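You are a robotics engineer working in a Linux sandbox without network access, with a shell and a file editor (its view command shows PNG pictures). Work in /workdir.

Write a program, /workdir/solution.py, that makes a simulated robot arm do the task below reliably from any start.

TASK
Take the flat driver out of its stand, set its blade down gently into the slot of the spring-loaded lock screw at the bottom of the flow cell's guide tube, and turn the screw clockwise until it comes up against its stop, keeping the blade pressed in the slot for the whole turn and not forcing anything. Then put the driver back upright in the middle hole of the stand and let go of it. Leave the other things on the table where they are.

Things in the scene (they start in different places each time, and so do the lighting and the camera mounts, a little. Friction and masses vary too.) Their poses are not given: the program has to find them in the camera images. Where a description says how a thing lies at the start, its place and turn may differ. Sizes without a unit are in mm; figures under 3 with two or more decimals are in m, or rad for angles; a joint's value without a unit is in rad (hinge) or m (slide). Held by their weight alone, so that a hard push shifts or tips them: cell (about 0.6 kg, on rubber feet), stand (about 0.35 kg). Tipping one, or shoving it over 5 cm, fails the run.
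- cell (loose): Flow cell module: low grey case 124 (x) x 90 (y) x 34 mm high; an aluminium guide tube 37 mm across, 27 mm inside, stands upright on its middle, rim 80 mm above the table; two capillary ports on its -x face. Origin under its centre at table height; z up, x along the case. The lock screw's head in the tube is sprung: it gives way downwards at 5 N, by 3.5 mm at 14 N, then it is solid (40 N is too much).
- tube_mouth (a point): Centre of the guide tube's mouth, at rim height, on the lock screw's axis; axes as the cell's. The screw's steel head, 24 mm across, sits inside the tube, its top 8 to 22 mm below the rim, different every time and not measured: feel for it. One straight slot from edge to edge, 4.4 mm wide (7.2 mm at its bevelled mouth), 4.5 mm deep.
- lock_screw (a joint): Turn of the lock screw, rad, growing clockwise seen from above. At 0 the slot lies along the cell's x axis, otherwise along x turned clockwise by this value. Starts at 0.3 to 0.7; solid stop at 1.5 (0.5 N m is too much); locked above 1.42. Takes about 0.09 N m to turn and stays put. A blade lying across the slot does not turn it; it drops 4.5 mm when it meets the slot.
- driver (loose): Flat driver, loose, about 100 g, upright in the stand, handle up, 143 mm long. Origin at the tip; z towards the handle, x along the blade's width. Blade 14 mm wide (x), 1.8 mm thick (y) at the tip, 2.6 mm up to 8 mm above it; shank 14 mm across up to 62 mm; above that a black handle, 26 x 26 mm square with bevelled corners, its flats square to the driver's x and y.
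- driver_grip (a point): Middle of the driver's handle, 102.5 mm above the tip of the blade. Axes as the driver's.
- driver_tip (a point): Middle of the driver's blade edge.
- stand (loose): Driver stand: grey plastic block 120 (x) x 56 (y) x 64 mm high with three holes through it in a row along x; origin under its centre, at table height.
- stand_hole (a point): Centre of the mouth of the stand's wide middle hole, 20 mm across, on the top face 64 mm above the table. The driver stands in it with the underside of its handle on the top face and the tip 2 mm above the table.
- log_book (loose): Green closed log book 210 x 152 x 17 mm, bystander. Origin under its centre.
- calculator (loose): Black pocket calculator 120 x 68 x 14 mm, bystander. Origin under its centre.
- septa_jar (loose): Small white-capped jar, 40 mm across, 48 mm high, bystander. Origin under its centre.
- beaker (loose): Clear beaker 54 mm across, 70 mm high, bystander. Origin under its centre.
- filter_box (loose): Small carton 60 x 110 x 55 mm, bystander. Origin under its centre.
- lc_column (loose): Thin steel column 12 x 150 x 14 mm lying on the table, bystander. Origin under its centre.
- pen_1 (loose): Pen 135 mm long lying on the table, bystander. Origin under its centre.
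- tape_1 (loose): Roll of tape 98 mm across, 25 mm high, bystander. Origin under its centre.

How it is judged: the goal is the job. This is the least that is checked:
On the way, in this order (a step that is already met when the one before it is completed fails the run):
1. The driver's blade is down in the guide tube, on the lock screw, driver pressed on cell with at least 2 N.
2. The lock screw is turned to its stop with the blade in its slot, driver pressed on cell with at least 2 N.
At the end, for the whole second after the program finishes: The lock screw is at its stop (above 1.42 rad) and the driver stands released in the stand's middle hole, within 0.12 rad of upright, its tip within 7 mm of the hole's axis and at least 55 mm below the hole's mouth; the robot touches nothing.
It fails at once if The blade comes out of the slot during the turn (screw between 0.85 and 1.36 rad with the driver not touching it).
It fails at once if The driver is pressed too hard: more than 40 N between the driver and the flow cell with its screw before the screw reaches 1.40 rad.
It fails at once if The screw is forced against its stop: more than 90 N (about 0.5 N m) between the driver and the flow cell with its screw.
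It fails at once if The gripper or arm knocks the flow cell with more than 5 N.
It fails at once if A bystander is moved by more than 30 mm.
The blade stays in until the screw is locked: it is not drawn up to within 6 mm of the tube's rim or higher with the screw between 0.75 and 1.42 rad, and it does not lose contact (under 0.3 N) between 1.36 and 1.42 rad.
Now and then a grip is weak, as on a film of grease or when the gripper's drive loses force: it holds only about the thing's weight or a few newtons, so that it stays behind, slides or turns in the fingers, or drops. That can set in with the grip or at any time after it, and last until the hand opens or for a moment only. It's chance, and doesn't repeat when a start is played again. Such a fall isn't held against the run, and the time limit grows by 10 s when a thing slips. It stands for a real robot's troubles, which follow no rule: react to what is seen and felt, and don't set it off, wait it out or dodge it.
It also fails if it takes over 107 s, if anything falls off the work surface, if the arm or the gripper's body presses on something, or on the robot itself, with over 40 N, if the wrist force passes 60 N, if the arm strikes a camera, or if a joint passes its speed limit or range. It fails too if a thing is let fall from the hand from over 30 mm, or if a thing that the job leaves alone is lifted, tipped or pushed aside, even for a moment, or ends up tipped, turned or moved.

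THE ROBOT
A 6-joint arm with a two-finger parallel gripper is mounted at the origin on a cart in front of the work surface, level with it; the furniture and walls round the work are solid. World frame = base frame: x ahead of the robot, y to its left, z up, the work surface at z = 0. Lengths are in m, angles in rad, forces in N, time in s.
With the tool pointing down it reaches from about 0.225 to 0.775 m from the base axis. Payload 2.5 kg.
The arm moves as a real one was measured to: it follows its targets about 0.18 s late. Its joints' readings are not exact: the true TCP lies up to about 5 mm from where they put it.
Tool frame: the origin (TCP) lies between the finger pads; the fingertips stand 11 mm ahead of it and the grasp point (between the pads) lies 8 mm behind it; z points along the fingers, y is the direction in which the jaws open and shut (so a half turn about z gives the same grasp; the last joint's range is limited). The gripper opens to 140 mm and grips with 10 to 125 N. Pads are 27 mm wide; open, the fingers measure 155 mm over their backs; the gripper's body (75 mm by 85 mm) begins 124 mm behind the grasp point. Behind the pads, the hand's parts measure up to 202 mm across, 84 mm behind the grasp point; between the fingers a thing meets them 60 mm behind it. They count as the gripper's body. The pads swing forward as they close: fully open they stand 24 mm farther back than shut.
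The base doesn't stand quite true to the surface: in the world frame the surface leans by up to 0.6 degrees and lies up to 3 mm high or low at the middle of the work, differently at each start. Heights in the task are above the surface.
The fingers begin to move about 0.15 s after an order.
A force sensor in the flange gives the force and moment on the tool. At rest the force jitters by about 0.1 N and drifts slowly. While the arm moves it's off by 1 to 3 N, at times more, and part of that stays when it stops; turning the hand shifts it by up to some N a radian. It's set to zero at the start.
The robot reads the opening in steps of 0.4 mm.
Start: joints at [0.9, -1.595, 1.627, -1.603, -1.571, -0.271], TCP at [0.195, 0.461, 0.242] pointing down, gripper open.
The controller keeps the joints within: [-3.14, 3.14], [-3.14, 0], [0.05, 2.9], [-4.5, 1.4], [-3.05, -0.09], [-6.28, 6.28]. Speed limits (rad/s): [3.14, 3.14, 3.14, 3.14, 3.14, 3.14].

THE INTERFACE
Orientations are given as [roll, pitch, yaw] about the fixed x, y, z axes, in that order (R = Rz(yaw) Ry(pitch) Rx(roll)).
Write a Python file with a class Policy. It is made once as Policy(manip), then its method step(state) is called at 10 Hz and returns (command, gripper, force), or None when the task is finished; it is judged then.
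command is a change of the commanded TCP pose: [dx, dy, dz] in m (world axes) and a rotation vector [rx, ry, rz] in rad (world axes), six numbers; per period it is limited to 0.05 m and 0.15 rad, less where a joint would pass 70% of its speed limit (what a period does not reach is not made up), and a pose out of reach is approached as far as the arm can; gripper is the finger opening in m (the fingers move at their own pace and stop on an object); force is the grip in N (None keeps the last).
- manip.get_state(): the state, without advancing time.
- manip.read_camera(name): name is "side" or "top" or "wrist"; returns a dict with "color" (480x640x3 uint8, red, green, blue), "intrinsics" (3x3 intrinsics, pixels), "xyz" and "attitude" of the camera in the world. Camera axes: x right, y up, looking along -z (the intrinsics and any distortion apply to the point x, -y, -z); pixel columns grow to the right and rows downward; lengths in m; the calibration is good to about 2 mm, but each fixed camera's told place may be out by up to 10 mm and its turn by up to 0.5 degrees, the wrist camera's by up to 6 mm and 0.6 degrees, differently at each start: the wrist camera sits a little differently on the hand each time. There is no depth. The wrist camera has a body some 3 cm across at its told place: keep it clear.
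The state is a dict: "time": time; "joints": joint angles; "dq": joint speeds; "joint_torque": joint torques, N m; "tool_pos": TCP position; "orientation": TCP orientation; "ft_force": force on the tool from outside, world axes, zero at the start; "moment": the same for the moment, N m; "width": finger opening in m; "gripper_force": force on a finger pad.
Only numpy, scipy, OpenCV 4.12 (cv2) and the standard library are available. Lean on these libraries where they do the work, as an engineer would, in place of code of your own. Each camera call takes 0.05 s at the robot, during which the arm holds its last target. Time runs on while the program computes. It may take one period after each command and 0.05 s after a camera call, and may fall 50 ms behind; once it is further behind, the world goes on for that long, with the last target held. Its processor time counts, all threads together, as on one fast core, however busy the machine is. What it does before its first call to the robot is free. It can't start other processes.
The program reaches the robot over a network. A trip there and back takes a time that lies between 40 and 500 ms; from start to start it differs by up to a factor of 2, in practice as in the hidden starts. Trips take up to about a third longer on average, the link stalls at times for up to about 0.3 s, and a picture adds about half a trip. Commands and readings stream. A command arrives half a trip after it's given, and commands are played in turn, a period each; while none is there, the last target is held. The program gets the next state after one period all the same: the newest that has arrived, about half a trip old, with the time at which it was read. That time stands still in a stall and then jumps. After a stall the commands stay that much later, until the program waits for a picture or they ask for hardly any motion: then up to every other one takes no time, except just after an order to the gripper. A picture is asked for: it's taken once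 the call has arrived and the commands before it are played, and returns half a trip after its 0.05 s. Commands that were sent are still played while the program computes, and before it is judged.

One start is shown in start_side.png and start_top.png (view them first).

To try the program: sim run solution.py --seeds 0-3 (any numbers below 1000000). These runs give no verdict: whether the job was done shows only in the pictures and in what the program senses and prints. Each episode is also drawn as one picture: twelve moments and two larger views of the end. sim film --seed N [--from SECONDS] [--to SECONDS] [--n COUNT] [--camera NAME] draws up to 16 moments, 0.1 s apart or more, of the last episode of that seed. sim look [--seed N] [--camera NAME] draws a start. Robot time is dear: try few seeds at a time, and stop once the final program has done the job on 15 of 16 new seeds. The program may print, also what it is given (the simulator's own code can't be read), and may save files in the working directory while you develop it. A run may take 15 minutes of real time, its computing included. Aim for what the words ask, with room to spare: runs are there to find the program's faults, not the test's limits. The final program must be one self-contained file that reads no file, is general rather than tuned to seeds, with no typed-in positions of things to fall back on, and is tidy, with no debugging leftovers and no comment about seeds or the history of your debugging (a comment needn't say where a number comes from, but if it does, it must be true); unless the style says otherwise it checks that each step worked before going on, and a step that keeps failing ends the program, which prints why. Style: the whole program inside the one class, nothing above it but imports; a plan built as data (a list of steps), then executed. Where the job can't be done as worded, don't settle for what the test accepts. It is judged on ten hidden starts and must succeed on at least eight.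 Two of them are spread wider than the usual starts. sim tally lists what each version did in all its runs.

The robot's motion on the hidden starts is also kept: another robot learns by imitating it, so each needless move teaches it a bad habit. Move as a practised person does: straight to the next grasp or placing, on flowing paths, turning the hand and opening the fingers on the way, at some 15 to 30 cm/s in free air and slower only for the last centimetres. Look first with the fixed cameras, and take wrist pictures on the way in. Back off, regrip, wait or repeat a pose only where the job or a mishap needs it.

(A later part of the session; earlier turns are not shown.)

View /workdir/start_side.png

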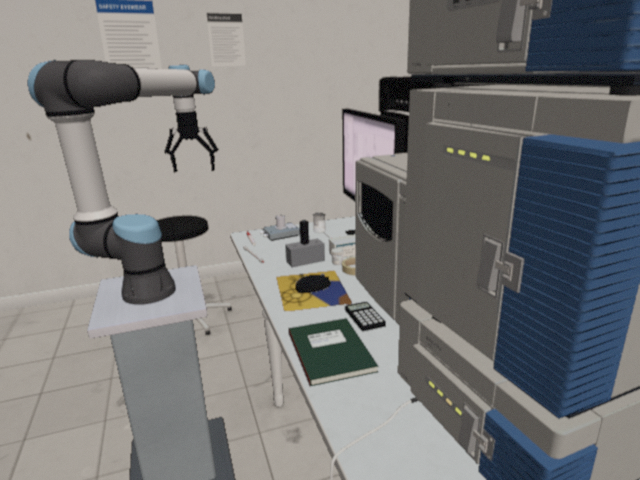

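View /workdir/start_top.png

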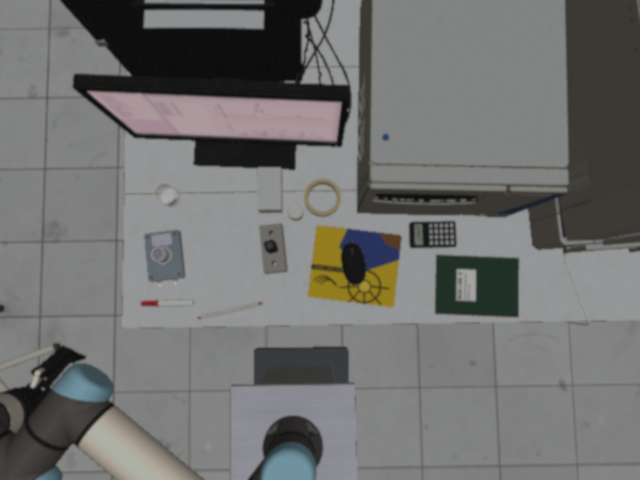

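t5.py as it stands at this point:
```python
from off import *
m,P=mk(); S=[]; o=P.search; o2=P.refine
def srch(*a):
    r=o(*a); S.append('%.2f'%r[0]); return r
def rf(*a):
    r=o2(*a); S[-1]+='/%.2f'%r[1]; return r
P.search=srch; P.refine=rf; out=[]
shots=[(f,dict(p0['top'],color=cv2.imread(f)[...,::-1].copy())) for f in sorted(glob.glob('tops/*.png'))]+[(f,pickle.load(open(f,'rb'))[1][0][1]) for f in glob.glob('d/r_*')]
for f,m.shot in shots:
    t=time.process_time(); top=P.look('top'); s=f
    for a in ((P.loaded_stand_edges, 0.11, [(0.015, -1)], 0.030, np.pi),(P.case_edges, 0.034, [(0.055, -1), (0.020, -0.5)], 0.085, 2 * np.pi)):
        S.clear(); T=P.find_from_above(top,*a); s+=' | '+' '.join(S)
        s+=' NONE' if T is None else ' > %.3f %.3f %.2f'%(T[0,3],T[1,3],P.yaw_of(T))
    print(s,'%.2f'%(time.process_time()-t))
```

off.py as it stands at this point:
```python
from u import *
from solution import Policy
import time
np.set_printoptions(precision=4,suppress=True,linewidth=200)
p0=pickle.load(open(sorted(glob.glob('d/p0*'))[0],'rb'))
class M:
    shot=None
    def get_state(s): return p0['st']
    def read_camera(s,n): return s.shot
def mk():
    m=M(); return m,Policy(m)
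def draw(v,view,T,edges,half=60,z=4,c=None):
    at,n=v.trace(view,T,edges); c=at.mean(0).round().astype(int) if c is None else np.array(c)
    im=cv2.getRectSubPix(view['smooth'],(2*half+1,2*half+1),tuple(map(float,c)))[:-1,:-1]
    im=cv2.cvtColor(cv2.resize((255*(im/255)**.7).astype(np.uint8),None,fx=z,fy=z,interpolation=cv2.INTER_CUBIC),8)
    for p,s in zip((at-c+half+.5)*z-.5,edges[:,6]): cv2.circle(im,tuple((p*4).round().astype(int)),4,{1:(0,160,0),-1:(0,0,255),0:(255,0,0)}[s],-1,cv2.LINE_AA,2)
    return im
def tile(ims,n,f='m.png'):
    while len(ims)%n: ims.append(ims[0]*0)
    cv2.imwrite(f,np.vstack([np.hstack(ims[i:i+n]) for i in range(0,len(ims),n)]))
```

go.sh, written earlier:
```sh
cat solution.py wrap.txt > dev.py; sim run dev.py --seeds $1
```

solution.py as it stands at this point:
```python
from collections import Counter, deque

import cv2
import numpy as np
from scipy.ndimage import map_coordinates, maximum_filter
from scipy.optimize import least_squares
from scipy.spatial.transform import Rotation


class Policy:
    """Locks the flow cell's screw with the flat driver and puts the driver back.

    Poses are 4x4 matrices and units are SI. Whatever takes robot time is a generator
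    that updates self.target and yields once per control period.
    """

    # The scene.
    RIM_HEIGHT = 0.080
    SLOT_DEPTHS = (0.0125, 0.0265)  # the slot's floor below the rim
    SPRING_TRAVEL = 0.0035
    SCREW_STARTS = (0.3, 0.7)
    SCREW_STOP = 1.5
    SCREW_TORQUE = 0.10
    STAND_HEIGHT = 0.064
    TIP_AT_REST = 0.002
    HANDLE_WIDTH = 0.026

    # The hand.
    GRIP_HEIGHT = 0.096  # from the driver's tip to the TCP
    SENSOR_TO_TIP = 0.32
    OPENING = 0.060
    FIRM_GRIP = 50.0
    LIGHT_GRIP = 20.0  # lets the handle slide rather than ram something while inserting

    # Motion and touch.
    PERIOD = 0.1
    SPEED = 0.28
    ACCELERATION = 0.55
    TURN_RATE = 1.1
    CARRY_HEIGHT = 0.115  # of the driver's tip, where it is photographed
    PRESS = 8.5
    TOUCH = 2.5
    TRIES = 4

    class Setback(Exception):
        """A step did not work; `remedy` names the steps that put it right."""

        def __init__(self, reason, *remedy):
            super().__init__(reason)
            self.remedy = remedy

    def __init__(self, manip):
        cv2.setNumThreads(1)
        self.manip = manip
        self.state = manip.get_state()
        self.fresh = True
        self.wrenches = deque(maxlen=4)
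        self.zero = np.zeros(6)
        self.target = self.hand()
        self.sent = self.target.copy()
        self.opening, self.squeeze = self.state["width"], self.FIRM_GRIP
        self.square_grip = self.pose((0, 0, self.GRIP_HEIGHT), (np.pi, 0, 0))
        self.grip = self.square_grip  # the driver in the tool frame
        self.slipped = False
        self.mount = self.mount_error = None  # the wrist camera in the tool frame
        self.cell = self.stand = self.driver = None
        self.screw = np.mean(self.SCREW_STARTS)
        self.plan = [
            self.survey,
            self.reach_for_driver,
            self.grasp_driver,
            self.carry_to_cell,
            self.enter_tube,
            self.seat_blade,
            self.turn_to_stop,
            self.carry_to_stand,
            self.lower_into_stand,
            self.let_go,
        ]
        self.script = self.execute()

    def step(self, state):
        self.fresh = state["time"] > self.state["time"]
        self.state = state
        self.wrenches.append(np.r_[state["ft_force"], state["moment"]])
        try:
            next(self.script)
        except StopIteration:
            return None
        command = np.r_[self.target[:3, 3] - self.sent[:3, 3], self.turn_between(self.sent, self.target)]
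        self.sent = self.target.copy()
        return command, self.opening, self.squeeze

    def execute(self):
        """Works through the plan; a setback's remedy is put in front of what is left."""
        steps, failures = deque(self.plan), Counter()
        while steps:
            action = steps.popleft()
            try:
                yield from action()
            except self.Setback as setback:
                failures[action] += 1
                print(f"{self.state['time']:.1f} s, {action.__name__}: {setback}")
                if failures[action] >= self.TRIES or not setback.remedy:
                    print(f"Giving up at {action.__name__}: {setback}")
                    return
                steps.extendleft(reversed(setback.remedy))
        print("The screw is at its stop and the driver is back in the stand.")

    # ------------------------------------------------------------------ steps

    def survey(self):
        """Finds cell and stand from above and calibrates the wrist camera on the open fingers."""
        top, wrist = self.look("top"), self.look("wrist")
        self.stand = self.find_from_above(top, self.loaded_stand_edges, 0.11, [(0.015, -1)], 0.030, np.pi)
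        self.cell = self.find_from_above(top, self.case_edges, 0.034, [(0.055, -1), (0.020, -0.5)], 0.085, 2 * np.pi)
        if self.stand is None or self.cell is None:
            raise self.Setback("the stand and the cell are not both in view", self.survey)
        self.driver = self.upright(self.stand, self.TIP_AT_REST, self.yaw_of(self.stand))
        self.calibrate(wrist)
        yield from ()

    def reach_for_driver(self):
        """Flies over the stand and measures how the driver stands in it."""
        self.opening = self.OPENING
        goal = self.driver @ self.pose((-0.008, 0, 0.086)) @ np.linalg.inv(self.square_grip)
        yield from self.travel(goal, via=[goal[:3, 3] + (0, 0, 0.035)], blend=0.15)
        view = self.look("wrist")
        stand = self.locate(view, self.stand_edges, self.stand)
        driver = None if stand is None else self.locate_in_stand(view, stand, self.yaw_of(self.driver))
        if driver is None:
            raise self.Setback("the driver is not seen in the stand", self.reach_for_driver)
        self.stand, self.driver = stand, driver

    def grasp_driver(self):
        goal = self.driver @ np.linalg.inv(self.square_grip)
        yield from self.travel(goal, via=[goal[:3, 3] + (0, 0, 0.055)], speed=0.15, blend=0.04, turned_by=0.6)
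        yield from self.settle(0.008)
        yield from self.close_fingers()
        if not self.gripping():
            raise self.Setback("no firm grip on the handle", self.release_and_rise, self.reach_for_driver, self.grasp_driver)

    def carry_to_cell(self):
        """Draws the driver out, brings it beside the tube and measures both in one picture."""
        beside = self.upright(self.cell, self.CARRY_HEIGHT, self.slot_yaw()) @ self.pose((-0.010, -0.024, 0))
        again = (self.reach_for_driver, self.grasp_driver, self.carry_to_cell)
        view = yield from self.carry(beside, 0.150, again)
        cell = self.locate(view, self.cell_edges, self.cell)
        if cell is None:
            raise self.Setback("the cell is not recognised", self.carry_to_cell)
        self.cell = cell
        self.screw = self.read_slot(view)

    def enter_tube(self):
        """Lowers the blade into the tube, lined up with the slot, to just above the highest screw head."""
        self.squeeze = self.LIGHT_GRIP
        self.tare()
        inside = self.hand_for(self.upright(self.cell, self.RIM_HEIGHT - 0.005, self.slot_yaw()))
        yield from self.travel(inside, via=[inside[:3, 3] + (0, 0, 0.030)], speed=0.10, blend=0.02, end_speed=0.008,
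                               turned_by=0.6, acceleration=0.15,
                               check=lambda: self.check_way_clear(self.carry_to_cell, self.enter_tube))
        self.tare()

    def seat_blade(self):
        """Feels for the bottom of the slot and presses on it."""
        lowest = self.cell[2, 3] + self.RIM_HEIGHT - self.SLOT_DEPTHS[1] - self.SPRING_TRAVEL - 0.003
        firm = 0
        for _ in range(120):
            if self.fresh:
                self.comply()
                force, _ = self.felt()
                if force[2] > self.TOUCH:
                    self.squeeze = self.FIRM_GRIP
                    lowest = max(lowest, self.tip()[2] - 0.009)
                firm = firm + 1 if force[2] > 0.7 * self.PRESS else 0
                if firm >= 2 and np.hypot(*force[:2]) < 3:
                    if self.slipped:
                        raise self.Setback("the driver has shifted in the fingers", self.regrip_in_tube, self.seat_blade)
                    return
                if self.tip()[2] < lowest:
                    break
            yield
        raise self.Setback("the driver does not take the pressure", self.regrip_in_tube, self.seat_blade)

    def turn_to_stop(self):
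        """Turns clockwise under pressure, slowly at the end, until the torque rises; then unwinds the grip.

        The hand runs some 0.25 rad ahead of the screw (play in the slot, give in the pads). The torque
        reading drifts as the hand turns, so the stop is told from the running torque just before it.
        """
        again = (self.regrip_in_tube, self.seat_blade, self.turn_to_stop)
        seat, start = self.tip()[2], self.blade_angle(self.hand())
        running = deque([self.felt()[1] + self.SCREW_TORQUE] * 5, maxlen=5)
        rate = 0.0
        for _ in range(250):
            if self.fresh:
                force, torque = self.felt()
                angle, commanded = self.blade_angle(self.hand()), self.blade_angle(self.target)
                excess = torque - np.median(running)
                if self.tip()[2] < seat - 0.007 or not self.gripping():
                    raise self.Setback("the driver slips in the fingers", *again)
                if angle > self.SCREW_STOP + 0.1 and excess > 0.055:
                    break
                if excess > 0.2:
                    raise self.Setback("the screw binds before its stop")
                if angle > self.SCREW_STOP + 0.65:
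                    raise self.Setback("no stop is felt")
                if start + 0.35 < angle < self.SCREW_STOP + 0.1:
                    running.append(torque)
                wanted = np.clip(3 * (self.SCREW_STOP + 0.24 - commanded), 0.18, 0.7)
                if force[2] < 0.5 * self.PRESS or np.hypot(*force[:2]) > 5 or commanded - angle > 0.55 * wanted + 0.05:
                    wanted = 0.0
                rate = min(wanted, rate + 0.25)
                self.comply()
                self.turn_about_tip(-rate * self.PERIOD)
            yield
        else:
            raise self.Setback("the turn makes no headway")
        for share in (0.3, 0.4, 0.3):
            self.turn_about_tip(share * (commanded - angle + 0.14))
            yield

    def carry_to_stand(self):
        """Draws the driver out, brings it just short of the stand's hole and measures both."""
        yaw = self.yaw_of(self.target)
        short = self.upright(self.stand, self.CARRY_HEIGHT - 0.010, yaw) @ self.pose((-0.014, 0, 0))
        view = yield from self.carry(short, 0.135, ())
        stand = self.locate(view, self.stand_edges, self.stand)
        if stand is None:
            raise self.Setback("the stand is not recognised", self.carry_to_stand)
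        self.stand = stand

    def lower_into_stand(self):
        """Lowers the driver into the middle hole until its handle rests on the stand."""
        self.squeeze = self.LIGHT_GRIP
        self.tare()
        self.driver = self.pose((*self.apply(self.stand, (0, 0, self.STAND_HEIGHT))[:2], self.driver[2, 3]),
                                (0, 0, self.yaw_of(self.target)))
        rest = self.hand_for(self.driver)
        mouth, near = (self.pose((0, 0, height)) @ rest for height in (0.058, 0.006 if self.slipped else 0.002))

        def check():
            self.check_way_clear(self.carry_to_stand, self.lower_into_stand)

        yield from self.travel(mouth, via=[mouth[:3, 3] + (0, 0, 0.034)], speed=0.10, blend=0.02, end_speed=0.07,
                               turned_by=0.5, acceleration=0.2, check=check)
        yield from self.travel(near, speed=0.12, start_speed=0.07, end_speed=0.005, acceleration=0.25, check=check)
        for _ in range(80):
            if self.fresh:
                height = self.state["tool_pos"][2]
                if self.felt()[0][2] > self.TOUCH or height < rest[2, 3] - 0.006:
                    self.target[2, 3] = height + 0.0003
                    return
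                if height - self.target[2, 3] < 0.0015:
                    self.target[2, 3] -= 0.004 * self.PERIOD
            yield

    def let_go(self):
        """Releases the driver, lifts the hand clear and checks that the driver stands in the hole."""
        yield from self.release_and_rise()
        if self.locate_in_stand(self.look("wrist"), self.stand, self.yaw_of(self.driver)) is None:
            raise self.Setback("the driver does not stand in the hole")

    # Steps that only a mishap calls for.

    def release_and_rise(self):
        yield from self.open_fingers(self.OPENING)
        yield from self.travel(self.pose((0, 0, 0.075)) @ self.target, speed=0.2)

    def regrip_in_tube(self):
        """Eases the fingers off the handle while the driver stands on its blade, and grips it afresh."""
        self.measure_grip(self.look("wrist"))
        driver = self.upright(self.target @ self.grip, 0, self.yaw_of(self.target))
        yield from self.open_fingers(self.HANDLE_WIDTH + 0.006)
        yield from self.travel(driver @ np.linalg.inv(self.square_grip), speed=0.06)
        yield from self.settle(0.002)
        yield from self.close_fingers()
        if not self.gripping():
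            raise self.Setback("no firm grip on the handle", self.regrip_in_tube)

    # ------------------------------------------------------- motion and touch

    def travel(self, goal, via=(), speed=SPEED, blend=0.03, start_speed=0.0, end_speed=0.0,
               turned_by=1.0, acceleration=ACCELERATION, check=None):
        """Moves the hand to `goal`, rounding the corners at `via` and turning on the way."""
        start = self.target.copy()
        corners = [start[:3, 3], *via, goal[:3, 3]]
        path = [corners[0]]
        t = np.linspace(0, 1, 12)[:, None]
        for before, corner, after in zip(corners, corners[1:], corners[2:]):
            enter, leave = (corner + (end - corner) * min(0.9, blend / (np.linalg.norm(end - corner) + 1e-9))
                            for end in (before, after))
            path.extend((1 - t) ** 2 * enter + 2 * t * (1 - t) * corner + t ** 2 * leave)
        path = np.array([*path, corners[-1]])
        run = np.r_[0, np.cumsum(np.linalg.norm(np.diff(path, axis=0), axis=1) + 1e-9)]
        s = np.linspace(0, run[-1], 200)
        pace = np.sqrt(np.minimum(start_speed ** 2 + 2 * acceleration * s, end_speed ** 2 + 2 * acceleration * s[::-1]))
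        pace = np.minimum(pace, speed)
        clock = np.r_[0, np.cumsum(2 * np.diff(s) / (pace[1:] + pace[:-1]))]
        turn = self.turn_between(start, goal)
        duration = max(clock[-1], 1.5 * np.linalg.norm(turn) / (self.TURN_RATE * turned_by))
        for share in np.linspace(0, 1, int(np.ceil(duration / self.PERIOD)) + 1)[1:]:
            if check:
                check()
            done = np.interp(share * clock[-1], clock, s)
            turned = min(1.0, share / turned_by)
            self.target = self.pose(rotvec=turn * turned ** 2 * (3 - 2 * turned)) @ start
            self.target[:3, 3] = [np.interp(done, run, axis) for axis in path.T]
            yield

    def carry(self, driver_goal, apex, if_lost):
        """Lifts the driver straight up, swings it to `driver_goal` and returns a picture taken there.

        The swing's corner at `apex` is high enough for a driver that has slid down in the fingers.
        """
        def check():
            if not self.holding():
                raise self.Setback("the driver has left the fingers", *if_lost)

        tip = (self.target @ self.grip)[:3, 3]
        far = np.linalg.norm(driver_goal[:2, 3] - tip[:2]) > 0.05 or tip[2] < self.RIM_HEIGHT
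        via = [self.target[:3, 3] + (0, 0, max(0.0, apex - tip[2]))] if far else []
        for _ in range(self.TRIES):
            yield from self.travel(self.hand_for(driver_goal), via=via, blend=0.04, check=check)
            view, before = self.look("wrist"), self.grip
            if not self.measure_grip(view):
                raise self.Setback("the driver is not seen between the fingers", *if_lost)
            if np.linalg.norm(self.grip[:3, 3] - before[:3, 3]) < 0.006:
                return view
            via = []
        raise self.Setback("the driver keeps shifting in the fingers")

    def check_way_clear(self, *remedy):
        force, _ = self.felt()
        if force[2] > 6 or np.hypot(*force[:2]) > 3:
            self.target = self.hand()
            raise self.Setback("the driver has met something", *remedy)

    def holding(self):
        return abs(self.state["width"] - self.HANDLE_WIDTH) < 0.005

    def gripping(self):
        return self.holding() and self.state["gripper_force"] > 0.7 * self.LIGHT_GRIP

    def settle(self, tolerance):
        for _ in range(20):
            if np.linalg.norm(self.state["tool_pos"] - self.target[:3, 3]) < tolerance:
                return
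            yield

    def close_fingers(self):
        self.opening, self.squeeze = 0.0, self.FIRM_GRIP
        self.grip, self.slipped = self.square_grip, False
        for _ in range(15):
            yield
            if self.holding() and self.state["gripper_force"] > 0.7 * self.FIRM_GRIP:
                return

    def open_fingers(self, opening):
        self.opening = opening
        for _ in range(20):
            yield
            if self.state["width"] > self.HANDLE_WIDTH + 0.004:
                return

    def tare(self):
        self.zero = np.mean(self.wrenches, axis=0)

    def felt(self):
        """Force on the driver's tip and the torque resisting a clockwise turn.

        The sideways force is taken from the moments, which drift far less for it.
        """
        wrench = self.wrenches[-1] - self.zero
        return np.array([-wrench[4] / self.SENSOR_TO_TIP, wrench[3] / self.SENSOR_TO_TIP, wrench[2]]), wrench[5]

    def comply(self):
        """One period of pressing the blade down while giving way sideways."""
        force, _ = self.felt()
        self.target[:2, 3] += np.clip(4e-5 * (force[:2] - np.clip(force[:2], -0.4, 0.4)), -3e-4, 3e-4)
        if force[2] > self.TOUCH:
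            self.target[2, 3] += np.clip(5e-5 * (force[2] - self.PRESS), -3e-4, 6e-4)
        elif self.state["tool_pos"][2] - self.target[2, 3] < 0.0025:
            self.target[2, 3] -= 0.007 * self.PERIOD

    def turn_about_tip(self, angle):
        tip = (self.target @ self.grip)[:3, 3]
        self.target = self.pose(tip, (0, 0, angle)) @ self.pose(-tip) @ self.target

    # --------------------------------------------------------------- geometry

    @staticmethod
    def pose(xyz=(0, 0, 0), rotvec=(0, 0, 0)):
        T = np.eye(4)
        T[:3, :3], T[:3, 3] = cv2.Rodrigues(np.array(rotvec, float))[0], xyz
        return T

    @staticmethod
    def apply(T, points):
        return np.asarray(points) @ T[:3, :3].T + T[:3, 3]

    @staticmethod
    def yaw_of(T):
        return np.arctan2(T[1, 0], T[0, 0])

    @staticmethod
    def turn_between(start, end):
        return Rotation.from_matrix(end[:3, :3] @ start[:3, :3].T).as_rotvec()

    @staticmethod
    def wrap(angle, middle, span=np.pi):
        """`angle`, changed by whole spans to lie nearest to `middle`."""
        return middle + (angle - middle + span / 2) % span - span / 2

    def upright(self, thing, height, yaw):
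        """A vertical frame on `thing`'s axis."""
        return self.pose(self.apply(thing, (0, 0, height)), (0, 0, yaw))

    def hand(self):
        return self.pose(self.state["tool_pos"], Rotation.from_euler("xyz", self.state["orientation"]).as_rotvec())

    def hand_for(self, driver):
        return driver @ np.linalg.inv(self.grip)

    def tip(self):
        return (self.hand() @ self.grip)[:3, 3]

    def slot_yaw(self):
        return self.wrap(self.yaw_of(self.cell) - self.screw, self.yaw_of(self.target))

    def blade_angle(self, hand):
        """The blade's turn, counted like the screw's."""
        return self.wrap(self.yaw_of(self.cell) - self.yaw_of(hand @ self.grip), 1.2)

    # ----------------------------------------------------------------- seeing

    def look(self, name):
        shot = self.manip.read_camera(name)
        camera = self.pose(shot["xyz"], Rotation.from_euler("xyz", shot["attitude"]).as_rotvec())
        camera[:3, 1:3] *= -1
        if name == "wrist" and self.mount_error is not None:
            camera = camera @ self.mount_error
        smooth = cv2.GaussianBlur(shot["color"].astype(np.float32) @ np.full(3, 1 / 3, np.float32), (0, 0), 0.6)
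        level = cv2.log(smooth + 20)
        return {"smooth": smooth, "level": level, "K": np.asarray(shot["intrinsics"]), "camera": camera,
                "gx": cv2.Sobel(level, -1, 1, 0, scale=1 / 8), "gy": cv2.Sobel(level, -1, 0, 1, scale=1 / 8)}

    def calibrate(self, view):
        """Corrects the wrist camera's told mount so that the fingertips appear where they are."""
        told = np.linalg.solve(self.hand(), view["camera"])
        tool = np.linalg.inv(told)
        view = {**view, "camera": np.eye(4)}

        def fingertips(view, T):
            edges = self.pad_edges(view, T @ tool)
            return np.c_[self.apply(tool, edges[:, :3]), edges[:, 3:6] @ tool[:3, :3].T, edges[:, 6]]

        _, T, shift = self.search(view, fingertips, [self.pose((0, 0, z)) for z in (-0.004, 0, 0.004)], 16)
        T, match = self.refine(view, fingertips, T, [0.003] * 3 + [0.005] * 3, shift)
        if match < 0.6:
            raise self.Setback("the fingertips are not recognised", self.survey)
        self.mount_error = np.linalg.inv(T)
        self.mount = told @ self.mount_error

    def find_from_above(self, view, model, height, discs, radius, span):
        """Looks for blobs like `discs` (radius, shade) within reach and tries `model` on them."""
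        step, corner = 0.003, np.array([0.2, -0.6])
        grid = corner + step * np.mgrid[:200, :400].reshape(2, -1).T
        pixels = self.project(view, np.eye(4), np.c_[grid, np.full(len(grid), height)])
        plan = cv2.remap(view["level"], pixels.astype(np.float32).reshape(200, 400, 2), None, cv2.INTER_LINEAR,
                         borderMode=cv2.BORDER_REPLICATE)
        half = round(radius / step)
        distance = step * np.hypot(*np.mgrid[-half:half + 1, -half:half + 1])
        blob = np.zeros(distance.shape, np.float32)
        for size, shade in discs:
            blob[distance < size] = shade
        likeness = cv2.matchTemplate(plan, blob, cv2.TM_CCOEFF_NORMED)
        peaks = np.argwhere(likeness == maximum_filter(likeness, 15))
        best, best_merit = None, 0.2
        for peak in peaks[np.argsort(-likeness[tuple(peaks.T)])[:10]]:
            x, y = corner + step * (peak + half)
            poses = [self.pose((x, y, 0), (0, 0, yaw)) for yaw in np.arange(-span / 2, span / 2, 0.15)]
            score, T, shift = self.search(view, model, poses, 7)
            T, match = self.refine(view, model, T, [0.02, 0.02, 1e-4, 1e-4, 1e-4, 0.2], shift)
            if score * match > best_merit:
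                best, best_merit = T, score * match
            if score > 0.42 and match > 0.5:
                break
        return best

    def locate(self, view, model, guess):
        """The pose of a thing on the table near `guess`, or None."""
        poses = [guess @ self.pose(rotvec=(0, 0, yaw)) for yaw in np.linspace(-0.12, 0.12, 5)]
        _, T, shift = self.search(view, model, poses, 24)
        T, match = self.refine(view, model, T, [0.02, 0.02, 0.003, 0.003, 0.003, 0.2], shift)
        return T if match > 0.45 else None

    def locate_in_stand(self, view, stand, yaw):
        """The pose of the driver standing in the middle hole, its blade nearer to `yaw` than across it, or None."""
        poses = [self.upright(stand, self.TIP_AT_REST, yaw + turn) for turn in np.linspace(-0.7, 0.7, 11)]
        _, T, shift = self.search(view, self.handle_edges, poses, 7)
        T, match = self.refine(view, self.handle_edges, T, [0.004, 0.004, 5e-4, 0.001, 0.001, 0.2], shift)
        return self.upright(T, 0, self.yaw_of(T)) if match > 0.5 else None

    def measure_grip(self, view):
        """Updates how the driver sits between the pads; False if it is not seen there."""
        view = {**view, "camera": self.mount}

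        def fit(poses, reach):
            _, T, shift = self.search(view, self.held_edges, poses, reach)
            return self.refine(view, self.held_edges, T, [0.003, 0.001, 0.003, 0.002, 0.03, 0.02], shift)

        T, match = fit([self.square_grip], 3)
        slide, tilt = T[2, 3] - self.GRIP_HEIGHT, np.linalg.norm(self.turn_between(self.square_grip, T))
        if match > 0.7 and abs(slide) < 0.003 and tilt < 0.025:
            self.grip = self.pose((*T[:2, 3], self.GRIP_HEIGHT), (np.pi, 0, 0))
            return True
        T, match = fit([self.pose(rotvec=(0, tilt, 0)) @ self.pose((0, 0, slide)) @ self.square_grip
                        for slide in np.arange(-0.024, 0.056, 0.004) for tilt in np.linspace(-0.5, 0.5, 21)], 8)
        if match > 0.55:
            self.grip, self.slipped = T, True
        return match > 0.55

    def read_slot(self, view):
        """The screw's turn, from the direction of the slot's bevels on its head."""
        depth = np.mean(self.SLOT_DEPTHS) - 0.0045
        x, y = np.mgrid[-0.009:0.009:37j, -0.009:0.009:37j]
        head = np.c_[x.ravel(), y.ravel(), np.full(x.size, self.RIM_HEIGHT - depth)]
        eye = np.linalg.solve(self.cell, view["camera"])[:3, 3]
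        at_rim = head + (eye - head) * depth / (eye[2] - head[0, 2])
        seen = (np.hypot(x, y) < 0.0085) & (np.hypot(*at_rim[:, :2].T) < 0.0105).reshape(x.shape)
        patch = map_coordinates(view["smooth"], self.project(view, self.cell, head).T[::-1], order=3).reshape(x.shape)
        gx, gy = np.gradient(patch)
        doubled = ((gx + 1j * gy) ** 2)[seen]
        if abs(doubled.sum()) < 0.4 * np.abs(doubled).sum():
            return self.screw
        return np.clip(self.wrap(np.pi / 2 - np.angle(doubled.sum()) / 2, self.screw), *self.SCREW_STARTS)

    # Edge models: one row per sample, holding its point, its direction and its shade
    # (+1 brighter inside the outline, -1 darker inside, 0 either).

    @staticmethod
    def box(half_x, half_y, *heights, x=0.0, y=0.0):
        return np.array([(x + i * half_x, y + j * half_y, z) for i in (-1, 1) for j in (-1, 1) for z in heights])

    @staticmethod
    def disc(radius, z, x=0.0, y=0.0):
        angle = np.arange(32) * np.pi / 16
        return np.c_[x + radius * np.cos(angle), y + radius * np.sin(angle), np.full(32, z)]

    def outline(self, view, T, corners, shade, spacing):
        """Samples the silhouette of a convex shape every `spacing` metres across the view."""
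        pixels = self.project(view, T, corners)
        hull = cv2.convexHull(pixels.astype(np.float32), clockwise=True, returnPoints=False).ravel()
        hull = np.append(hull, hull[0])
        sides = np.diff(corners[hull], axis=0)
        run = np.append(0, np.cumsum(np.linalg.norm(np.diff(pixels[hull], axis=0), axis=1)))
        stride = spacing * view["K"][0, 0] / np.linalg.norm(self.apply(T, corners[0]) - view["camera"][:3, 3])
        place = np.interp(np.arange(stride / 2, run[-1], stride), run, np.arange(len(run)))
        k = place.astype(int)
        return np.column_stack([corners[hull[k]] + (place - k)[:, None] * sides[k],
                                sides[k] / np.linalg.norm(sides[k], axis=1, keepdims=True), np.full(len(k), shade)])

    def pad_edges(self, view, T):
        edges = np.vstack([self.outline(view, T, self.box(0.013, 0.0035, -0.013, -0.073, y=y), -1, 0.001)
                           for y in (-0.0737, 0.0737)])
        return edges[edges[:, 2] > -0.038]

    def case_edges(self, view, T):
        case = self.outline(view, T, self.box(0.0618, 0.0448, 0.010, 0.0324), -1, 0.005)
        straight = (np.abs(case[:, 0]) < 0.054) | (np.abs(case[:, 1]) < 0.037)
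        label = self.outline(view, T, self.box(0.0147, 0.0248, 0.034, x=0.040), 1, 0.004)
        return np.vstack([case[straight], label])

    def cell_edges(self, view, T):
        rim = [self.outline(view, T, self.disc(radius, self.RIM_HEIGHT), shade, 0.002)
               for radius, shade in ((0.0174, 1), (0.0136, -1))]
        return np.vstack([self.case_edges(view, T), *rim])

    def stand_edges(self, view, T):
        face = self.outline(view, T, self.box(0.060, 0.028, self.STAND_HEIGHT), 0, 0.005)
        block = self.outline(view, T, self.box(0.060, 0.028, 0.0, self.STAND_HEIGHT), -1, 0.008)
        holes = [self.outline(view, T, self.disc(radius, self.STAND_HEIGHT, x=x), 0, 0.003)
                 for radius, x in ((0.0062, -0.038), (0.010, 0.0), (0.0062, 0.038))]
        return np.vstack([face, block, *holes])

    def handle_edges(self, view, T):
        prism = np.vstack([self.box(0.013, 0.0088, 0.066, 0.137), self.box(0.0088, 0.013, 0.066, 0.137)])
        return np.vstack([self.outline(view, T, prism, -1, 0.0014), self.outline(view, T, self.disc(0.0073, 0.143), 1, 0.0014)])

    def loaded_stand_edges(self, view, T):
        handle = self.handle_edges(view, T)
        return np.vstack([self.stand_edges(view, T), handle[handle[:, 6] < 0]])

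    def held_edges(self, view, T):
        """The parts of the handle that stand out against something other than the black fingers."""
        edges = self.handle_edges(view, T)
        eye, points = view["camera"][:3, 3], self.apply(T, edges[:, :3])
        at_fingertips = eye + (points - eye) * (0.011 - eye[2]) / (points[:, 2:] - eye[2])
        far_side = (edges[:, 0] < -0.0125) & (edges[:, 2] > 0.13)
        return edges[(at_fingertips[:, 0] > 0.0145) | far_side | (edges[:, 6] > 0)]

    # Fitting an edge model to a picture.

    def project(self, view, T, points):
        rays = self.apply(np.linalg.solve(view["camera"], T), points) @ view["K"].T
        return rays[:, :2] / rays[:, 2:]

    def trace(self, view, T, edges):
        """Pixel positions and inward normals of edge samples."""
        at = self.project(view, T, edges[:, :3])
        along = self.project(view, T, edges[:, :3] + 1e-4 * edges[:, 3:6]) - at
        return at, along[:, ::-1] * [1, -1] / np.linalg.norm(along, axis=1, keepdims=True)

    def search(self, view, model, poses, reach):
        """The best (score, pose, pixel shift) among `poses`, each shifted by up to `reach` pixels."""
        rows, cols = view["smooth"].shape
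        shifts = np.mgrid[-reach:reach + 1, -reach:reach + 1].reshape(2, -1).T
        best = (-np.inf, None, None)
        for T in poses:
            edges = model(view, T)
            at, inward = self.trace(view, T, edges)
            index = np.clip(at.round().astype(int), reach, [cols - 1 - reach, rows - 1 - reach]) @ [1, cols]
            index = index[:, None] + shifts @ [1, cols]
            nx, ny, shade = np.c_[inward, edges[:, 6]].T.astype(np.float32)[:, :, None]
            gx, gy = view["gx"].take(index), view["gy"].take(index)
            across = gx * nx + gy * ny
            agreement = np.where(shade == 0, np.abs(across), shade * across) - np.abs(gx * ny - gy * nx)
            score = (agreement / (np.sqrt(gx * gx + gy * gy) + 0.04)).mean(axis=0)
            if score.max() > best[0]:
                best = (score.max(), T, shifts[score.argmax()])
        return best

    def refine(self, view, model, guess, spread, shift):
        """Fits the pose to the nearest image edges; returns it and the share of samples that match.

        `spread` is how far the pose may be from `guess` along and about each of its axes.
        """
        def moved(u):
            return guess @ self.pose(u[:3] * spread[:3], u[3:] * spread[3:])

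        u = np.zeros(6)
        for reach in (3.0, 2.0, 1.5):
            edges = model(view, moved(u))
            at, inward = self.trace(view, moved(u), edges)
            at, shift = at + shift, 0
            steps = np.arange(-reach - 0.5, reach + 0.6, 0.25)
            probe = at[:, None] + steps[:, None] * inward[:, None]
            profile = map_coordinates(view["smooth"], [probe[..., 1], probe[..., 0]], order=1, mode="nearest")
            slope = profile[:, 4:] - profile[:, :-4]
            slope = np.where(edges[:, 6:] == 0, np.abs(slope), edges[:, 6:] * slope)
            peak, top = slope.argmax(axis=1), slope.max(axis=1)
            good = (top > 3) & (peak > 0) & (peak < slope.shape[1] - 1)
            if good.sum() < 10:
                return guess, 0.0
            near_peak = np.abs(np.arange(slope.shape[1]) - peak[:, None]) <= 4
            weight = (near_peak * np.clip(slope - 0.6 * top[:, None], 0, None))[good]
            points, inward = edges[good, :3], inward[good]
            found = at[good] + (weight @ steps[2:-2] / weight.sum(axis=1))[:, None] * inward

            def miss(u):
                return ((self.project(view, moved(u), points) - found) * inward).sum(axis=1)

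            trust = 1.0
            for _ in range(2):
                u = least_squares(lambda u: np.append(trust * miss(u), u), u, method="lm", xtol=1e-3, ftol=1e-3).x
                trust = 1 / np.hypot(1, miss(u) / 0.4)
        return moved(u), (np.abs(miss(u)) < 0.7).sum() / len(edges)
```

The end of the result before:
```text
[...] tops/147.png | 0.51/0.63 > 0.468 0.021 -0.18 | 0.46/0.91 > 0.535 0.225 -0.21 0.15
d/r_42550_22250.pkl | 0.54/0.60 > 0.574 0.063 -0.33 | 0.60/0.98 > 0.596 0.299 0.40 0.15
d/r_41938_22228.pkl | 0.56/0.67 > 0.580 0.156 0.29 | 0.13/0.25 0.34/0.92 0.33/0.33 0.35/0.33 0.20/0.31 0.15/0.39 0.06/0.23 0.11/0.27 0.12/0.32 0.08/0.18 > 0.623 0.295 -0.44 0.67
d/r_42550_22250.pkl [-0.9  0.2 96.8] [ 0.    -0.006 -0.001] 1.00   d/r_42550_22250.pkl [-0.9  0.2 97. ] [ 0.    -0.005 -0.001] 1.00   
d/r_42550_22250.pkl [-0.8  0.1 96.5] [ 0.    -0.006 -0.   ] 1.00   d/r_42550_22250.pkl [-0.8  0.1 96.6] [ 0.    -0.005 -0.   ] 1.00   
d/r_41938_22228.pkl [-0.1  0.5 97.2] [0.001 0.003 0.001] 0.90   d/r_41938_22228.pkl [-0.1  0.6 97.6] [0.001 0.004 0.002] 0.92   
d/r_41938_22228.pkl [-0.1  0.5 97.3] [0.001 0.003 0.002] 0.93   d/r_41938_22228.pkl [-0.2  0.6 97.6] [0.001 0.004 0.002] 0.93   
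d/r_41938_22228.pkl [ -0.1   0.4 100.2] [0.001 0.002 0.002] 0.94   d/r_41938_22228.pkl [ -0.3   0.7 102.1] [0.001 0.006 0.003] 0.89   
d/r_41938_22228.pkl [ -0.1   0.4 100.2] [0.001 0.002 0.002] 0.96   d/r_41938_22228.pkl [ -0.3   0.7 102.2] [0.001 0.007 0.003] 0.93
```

```bash
cd /workdir; python3 - <<'E'
s=open('solution.py').read()
i=s.index('        best, best_merit'); j=s.index('    def locate(self')
s=s[:i]+'''        best, best_merit = None, 0.17
        for peak in peaks[np.argsort(-likeness[tuple(peaks.T)])[:10]]:
            x, y = corner + step * (peak + half)
            poses = [self.pose((x, y, 0), (0, 0, yaw)) for yaw in np.arange(-span / 2, span / 2, 0.15)]
            _, T, shift = self.search(view, model, poses, 10)
            T, match = self.refine(view, model, T, [0.03, 0.03, 1e-4, 1e-4, 1e-4, 0.2], shift)
            merit = match * self.search(view, model, [T], 1)[0]
            if merit > best_merit:
                best, best_merit = T, merit
            if merit > 0.23:
                break
        return best

'''+s[j:]
open('solution.py','w').write(s)
E
OMP_NUM_THREADS=1 python3 t5.py | cut -c1-200; python3 - <<'E'
from off import *
L,pics,fits,screw=pickle.load(open(glob.glob('d/r_41938*')[0],'rb'))
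tile([cv2.resize((255*(p[1]['color'][220:340,290:400]/255)**.5).astype(np.uint8),None,fx=4,fy=4,interpolation=0) for p in pics[3:]],4)
E
```

View /workdir/m.png

```text
tops/000.png | 0.55/0.56 0.56 > 0.545 0.140 0.27 | 0.14/0.24 0.14 0.60/0.95 0.62 > 0.588 0.276 -0.46 0.31
tops/001.png | 0.54/0.58 0.56 > 0.574 0.063 -0.33 | 0.60/0.98 0.63 > 0.596 0.299 0.40 0.18
tops/002.png | 0.60/0.49 0.59 > 0.551 0.140 0.09 | 0.15/0.23 0.14 0.52/0.78 0.59 > 0.447 0.359 -0.08 0.25
tops/003.png | 0.48/0.59 0.52 > 0.452 0.071 0.01 | 0.59/0.99 0.64 > 0.432 0.212 -0.34 0.18
tops/004.png | 0.48/0.59 0.51 > 0.444 0.088 0.03 | 0.54/0.95 0.60 > 0.499 0.215 -0.37 0.18
tops/005.png | 0.51/0.44 0.52 0.07/0.12 0.07 0.05/0.16 0.05 0.03/0.12 0.03 0.05/0.25 0.06 0.06/0.20 0.06 0.03/0.14 0.03 0.07/0.24 0.05 0.06/0.11 0.03 0.07/0.16 0.06 > 0.434 0.121 0.20 | 0.61/0.76 0.63
tops/100.png | 0.47/0.45 0.50 0.07/0.12 0.05 0.05/0.18 0.04 0.08/0.21 0.08 0.04/0.20 0.04 0.01/0.19 0.02 0.05/0.23 0.04 0.02/0.11 0.01 0.05/0.18 0.05 0.02/0.11 0.02 > 0.484 0.146 0.27 | 0.57/0.93 0.58
tops/101.png | 0.49/0.48 0.50 > 0.447 0.091 -0.11 | 0.58/0.92 0.60 > 0.511 0.241 0.05 0.17
tops/102.png | 0.50/0.75 0.57 > 0.425 -0.015 0.29 | 0.57/0.97 0.59 > 0.471 0.165 -0.17 0.17
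tops/103.png | 0.52/0.56 0.52 > 0.451 0.096 -0.07 | 0.62/0.93 0.63 > 0.450 0.228 0.30 0.17
tops/104.png | 0.52/0.52 0.52 > 0.473 0.042 0.22 | 0.58/0.91 0.63 > 0.486 0.274 -0.34 0.17
tops/105.png | 0.52/0.63 0.59 > 0.573 0.137 -0.14 | 0.57/0.91 0.58 > 0.481 0.293 0.01 0.18
tops/106.png | 0.62/0.68 0.62 > 0.372 0.177 0.08 | 0.60/0.98 0.61 > 0.582 0.233 0.33 0.17
tops/107.png | 0.51/0.51 0.52 > 0.485 0.026 -0.34 | 0.56/0.92 0.59 > 0.465 0.278 0.21 0.18
tops/108.png | 0.54/0.62 0.59 > 0.467 0.125 0.03 | 0.61/0.92 0.64 > 0.473 0.328 -0.18 0.17
tops/109.png | 0.55/0.69 0.57 > 0.452 0.111 -0.24 | 0.61/0.90 0.63 > 0.470 0.290 -0.04 0.18
tops/110.png | 0.54/0.58 0.54 > 0.394 0.133 0.26 | 0.60/0.89 0.61 > 0.449 0.264 -0.12 0.17
tops/111.png | 0.54/0.56 0.56 > 0.434 0.077 0.21 | 0.64/0.96 0.64 > 0.570 0.206 -0.29 0.17
tops/112.png | 0.54/0.50 0.56 > 0.534 0.113 0.15 | 0.64/0.98 0.64 > 0.381 0.180 -0.44 0.17
tops/113.png | 0.43/0.65 0.46 > 0.499 0.027 -0.17 | 0.54/0.90 0.57 > 0.561 0.202 0.41 0.17
tops/114.png | 0.51/0.57 0.54 > 0.510 0.119 0.13 | 0.60/0.91 0.61 > 0.508 0.355 0.06 0.17
tops/115.png | 0.51/0.59 0.52 > 0.446 0.101 0.06 | 0.55/0.95 0.62 > 0.457 0.244 -0.07 0.18
tops/116.png | 0.53/0.58 0.54 > 0.528 0.107 -0.05 | 0.58/0.92 0.61 > 0.376 0.399 0.36 0.18
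tops/117.png | 0.52/0.64 0.57 > 0.476 0.022 0.29 | 0.50/0.89 0.57 > 0.494 0.268 0.38 0.17
tops/118.png | 0.55/0.50 0.58 > 0.581 0.142 0.05 | 0.51/0.87 0.58 > 0.515 0.318 0.24 0.18
tops/119.png | 0.45/0.45 0.46 0.07/0.13 0.06 0.07/0.22 0.06 0.03/0.16 0.05 0.05/0.23 0.05 0.06/0.16 0.04 0.03/0.12 0.03 0.05/0.13 0.07 0.02/0.13 0.02 0.06/0.19 0.07 > 0.457 0.083 0.35 | 0.64/0.90 0.66
tops/120.png | 0.56/0.73 0.55 > 0.449 0.161 0.09 | 0.58/0.98 0.61 > 0.475 0.312 0.13 0.18
tops/121.png | 0.48/0.49 0.51 > 0.444 0.078 -0.14 | 0.56/0.93 0.64 > 0.480 0.269 -0.07 0.18
tops/122.png | 0.44/0.54 0.46 > 0.429 0.094 0.30 | 0.57/0.89 0.59 > 0.573 0.343 -0.26 0.18
tops/123.png | 0.54/0.77 0.58 > 0.452 0.023 0.02 | 0.14/0.23 0.15 0.56/0.92 0.62 > 0.390 0.284 -0.24 0.24
tops/124.png | 0.50/0.44 0.52 0.09/0.15 0.08 0.09/0.20 0.10 0.03/0.17 0.03 0.03/0.11 0.03 0.03/0.20 0.03 0.04/0.15 0.02 0.07/0.22 0.07 0.07/0.16 0.08 0.08/0.20 0.09 > 0.442 0.067 -0.12 | 0.58/0.94 0.6
tops/125.png | 0.50/0.79 0.58 > 0.497 0.117 -0.30 | 0.59/0.94 0.62 > 0.488 0.279 -0.32 0.18
tops/126.png | 0.61/0.84 0.66 > 0.510 0.175 -0.27 | 0.56/0.91 0.59 > 0.466 0.309 0.43 0.18
tops/127.png | 0.51/0.66 0.54 > 0.444 0.067 -0.33 | 0.56/0.95 0.59 > 0.571 0.176 0.35 0.18
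tops/128.png | 0.57/0.71 0.56 > 0.447 0.053 -0.06 | 0.55/0.93 0.60 > 0.611 0.212 -0.08 0.18
tops/129.png | 0.52/0.58 0.55 > 0.474 0.139 0.26 | 0.61/0.89 0.62 > 0.479 0.323 0.31 0.18
tops/130.png | 0.45/0.60 0.45 > 0.487 0.081 -0.35 | 0.56/0.93 0.59 > 0.572 0.226 -0.04 0.18
tops/131.png | 0.49/0.54 0.49 > 0.480 0.023 -0.07 | 0.55/0.86 0.57 > 0.538 0.199 0.36 0.18
tops/132.png | 0.50/0.56 0.52 > 0.471 0.130 -0.20 | 0.60/0.96 0.61 > 0.498 0.276 0.30 0.18
tops/133.png | 0.08/0.15 0.06 0.12/0.18 0.11 0.54/0.62 0.55 > 0.457 0.170 0.06 | 0.51/0.90 0.55 > 0.559 0.316 0.06 0.36
tops/134.png | 0.54/0.53 0.52 > 0.421 0.073 -0.24 | 0.65/0.96 0.65 > 0.482 0.253 -0.29 0.18
tops/135.png | 0.51/0.66 0.52 > 0.472 0.045 0.03 | 0.56/0.85 0.60 > 0.497 0.184 0.41 0.18
tops/136.png | 0.45/0.59 0.50 > 0.530 0.044 -0.16 | 0.57/0.77 0.63 > 0.507 0.326 -0.08 0.18
tops/137.png | 0.52/0.62 0.59 > 0.469 0.106 -0.01 | 0.59/0.94 0.63 > 0.541 0.250 0.11 0.18
tops/138.png | 0.51/0.65 0.51 > 0.460 0.084 0.08 | 0.56/0.96 0.61 > 0.502 0.224 0.36 0.18
tops/139.png | 0.45/0.57 0.48 > 0.452 0.069 0.13 | 0.64/0.90 0.64 > 0.521 0.222 -0.42 0.18
tops/140.png | 0.54/0.60 0.57 > 0.477 0.125 0.30 | 0.64/0.95 0.64 > 0.508 0.285 -0.28 0.18
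tops/141.png | 0.52/0.54 0.54 > 0.433 0.089 0.17 | 0.13/0.23 0.12 0.16/0.29 0.13 0.64/0.93 0.66 > 0.396 0.379 -0.32 0.31
tops/142.png | 0.50/0.57 0.48 > 0.455 0.075 -0.07 | 0.53/0.93 0.60 > 0.457 0.261 0.38 0.18
tops/143.png | 0.53/0.59 0.54 > 0.482 0.045 -0.06 | 0.51/0.92 0.59 > 0.501 0.220 -0.21 0.18
tops/144.png | 0.50/0.71 0.53 > 0.433 0.141 -0.25 | 0.56/0.95 0.62 > 0.587 0.211 -0.37 0.18
tops/145.png | 0.52/0.68 0.53 > 0.492 0.049 0.25 | 0.58/0.87 0.60 > 0.618 0.335 -0.31 0.18
tops/146.png | 0.50/0.63 0.54 > 0.377 0.159 -0.30 | 0.60/0.97 0.59 > 0.469 0.276 -0.14 0.18
tops/147.png | 0.51/0.63 0.52 > 0.468 0.020 -0.18 | 0.52/0.91 0.61 > 0.535 0.225 -0.22 0.18
d/r_42550_22250.pkl | 0.54/0.60 0.56 > 0.574 0.063 -0.33 | 0.60/0.98 0.63 > 0.596 0.299 0.40 0.18
d/r_41938_22228.pkl | 0.56/0.67 0.59 > 0.580 0.156 0.29 | 0.14/0.30 0.15 0.62/0.92 0.62 > 0.623 0.295 -0.44 0.25
```

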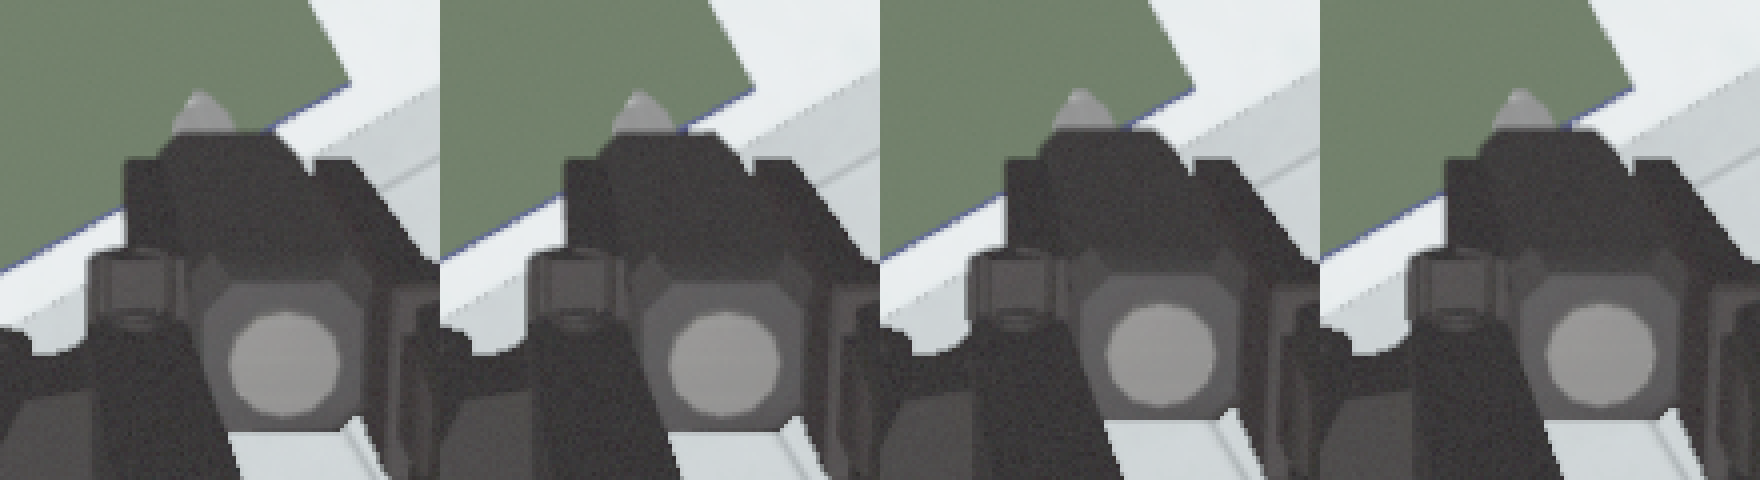

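```bash
cd /workdir; sed -i 's/\[0.003, 0.001, 0.003, 0.002, 0.03, 0.02\]/[0.003, 0.001, 0.01, 0.002, 0.03, 0.02]/' solution.py; mkdir -p old; mv d/r_* old; cat > sm.py <<'E'
from off import *
import sys,os
np.set_printoptions(precision=1,suppress=True,linewidth=220,floatmode='fixed')
for f in sorted(glob.glob('d/r_*'),key=os.path.getmtime)[-int(sys.argv[1]):]:
    L,pics,fits,screw=pickle.load(open(f,'rb'))
    ph=lambda n:[l for l in L if l[2]==n]
    T=ph('turn_to_stop'); s=f[4:9]+' '
    if T:
        F=np.array([l[3][0] for l in T]); tq=np.array([l[3][1] for l in T]); a=np.array([l[5] for l in T])
        C=ph('carry_to_stand'); free=np.median([l[3][1] for l in C[-6:]]) if C else 0
        cell=[x[2] for x in fits if x[1]=='cell_edges'][-1]
        s+='screw %.2f Fz %.1f..%.1f lat %.1f amax %.2f tq peak %.2f run %.2f depth %.1f shift %s'%(screw,F[:,2].min(),F[:,2].max(),np.hypot(F[:,0],F[:,1]).max(),a.max(),tq[-8:].max()-free,np.median(tq[(a>1.5)&(a<1.62)])-free,(cell[2,3]+.176-T[-1][0]['tool_pos'][2])*1000,(T[-1][0]['tool_pos']-T[0][0]['tool_pos'])*1000)
    s+=' place %.1f'%max([l[3][0][2] for l in ph('let_go')+ph('lower_into_stand')] or [0])
    s+=' held '+' '.join(str(x[2][:3,3]*1000) for x in fits if x[1]=='held_edges')
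    st=[x[2] for x in fits if x[1]=='stand_edges']; h=[x[2] for x in fits if x[1]=='handle_edges']
    s+=' relyaw %.2f end %s'%(np.arctan2(h[0][1,0],h[0][0,0])-np.arctan2(st[0][1,0],st[0][0,0]),(h[-1][:2,3]-st[-1][:2,3])*1000)
    print(s)
E
sh go.sh 2-7; python3 sm.py 6
```

```text
seed 2: ran (26.3 s, 0.68 s of it while the program computed)
  peaks (forces smoothed over 0.04 s; joint_speed as a share of its limit): {'wrist_N': 8.78, 'joint_speed': 0.27}
  printed:
    11.9 s, seat_blade: the driver has shifted in the fingers
    The screw is at its stop and the driver is back in the stand.
    log 40123_22520 screw 0.53 loade:0.78 case_:0.22 case_:0.91 finge:0.99 stand:0.72 handl:0.99 held_:0.97 held_:0.97 cell_:0.82 held_:0.97 held_:0.97 held_:0.89 stand:0.95 handl:0.99
seed 3: ran (27.93 s, 0.97 s of it while the program computed)
  peaks (forces smoothed over 0.04 s; joint_speed as a share of its limit): {'wrist_N': 9.0, 'joint_speed': 0.39}
  printed:
    11.4 s, seat_blade: the driver has shifted in the fingers
    13.9 s, turn_to_stop: the driver slips in the fingers
    The screw is at its stop and the driver is back in the stand.
    log 40445_22534 screw 0.51 loade:0.72 case_:0.94 finge:1.00 stand:0.77 handl:0.89 held_:0.94 held_:0.94 cell_:0.90 held_:0.96 held_:0.96 held_:0.96 held_:0.96 held_:0.66 held_:0.66 stand:0.92 handl:0.99
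seed 4: ran (21.1 s, 0.13 s of it while the program computed)
  peaks (forces smoothed over 0.04 s; joint_speed as a share of its limit): {'wrist_N': 14.6, 'joint_speed': 0.46}
  printed:
    The screw is at its stop and the driver is back in the stand.
    log 42482_22509 screw 0.53 loade:0.69 case_:0.95 finge:0.99 stand:0.86 handl:0.98 held_:0.94 cell_:0.81 held_:0.96 stand:0.90 handl:1.00
seed 5: ran (32.57 s, 0.35 s of it while the program computed)
  peaks (forces smoothed over 0.04 s; joint_speed as a share of its limit): {'wrist_N': 16.44, 'joint_speed': 0.37}
  printed:
    5.5 s, carry_to_cell: the driver has left the fingers
    18.6 s, seat_blade: the driver does not take the pressure
    The screw is at its stop and the driver is back in the stand.
    log 39158_22589 screw 0.60 loade:0.73 case_:0.97 finge:1.00 stand:0.76 handl:0.78 stand:0.86 handl:0.73 held_:0.90 cell_:0.82 held_:0.92 held_:0.92 held_:0.91 stand:0.84 handl:0.95
seed 6: ran (22.8 s, 0.11 s of it while the program computed)
  peaks (forces smoothed over 0.04 s; joint_speed as a share of its limit): {'wrist_N': 18.88, 'joint_speed': 0.37}
  printed:
    The screw is at its stop and the driver is back in the stand.
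    log 40757_22573 screw 0.68 loade:0.71 case_:0.91 finge:1.00 stand:0.83 handl:0.92 held_:0.93 cell_:0.85 held_:0.93 stand:0.92 handl:0.99
seed 7: ran (22.12 s, 0.19 s of it while the program computed)
  peaks (forces smoothed over 0.04 s; joint_speed as a share of its limit): {'wrist_N': 10.41, 'joint_speed': 0.47}
  printed:
    The screw is at its stop and the driver is back in the stand.
    log 40717_22584 screw 0.49 loade:0.68 case_:0.95 finge:0.99 stand:0.88 handl:0.95 held_:0.97 cell_:0.84 held_:0.94 stand:0.72 handl:0.86
seed 2 drawn, picture: /workdir/pics/film_13_2.png
seed 3 drawn, picture: /workdir/pics/film_13_3.png
seed 4 drawn, picture: /workdir/pics/film_13_4.png
seed 5 drawn, picture: /workdir/pics/film_13_5.png
seed 6 drawn, picture: /workdir/pics/film_13_6.png
seed 7 drawn, picture: /workdir/pics/film_13_7.png
6 run
42482 screw 0.53 Fz 7.8..9.5 lat 2.9 amax 1.85 tq peak 0.21 run 0.10 depth 22.6 shift [-0.8 -0.6 -0.1] place 16.2 held [-0.6  0.5 99.0] [-0.7  0.4 98.6] relyaw 0.16 end [1.0 0.1]
40123 screw 0.53 Fz 7.0..9.8 lat 2.0 amax 1.83 tq peak 0.20 run 0.11 depth 24.6 shift [ 0.0  0.3 -0.5] place 6.0 held [-0.4  0.3 99.9] [-0.4  0.3 99.9] [ -0.5   0.3 100.1] [ -0.5   0.3 100.1] [ 0.5  0.6 95.3] relyaw -0.11 end [0.0 0.1]
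40445 screw 0.51 Fz 6.3..9.1 lat 1.7 amax 1.97 tq peak 0.18 run 0.11 depth 25.2 shift [-0.4 -0.1  1.4] place 9.8 held [  0.7   0.7 100.0] [  0.7   0.7 100.0] [ 0.7  0.7 99.9] [ 0.7  0.7 99.9] [ 0.9  0.8 91.8] [ 0.9  0.8 91.7] [-0.0  0.5 94.3] [-0.0  0.5 94.3] relyaw -0.07 end [ 0.2 -0.5]
40757 screw 0.68 Fz 7.2..9.3 lat 2.7 amax 1.83 tq peak 0.22 run 0.11 depth 24.7 shift [-0.9 -0.4  0.1] place 20.1 held [-0.4  0.5 97.3] [-0.4  0.5 97.7] relyaw 0.26 end [1.5 0.1]
40717 screw 0.49 Fz 6.6..10.1 lat 3.5 amax 1.82 tq peak 0.20 run 0.11 depth 28.8 shift [ 1.6  0.6 -1.0] place 11.4 held [ 1.2  0.2 97.7] [ 1.2  0.2 97.2] relyaw 0.18 end [-0.0  0.3]
39158 screw 0.60 Fz 7.8..9.3 lat 2.5 amax 1.84 tq peak 0.20 run 0.09 depth 28.1 shift [-0.1 -0.1 -0.5] place 16.8 held [ 0.3  0.7 97.8] [ 0.1  0.8 88.8] [ 0.1  0.7 88.5] [ 0.1  0.6 94.3] relyaw -0.00 end [ 0.5 -0.9]
```

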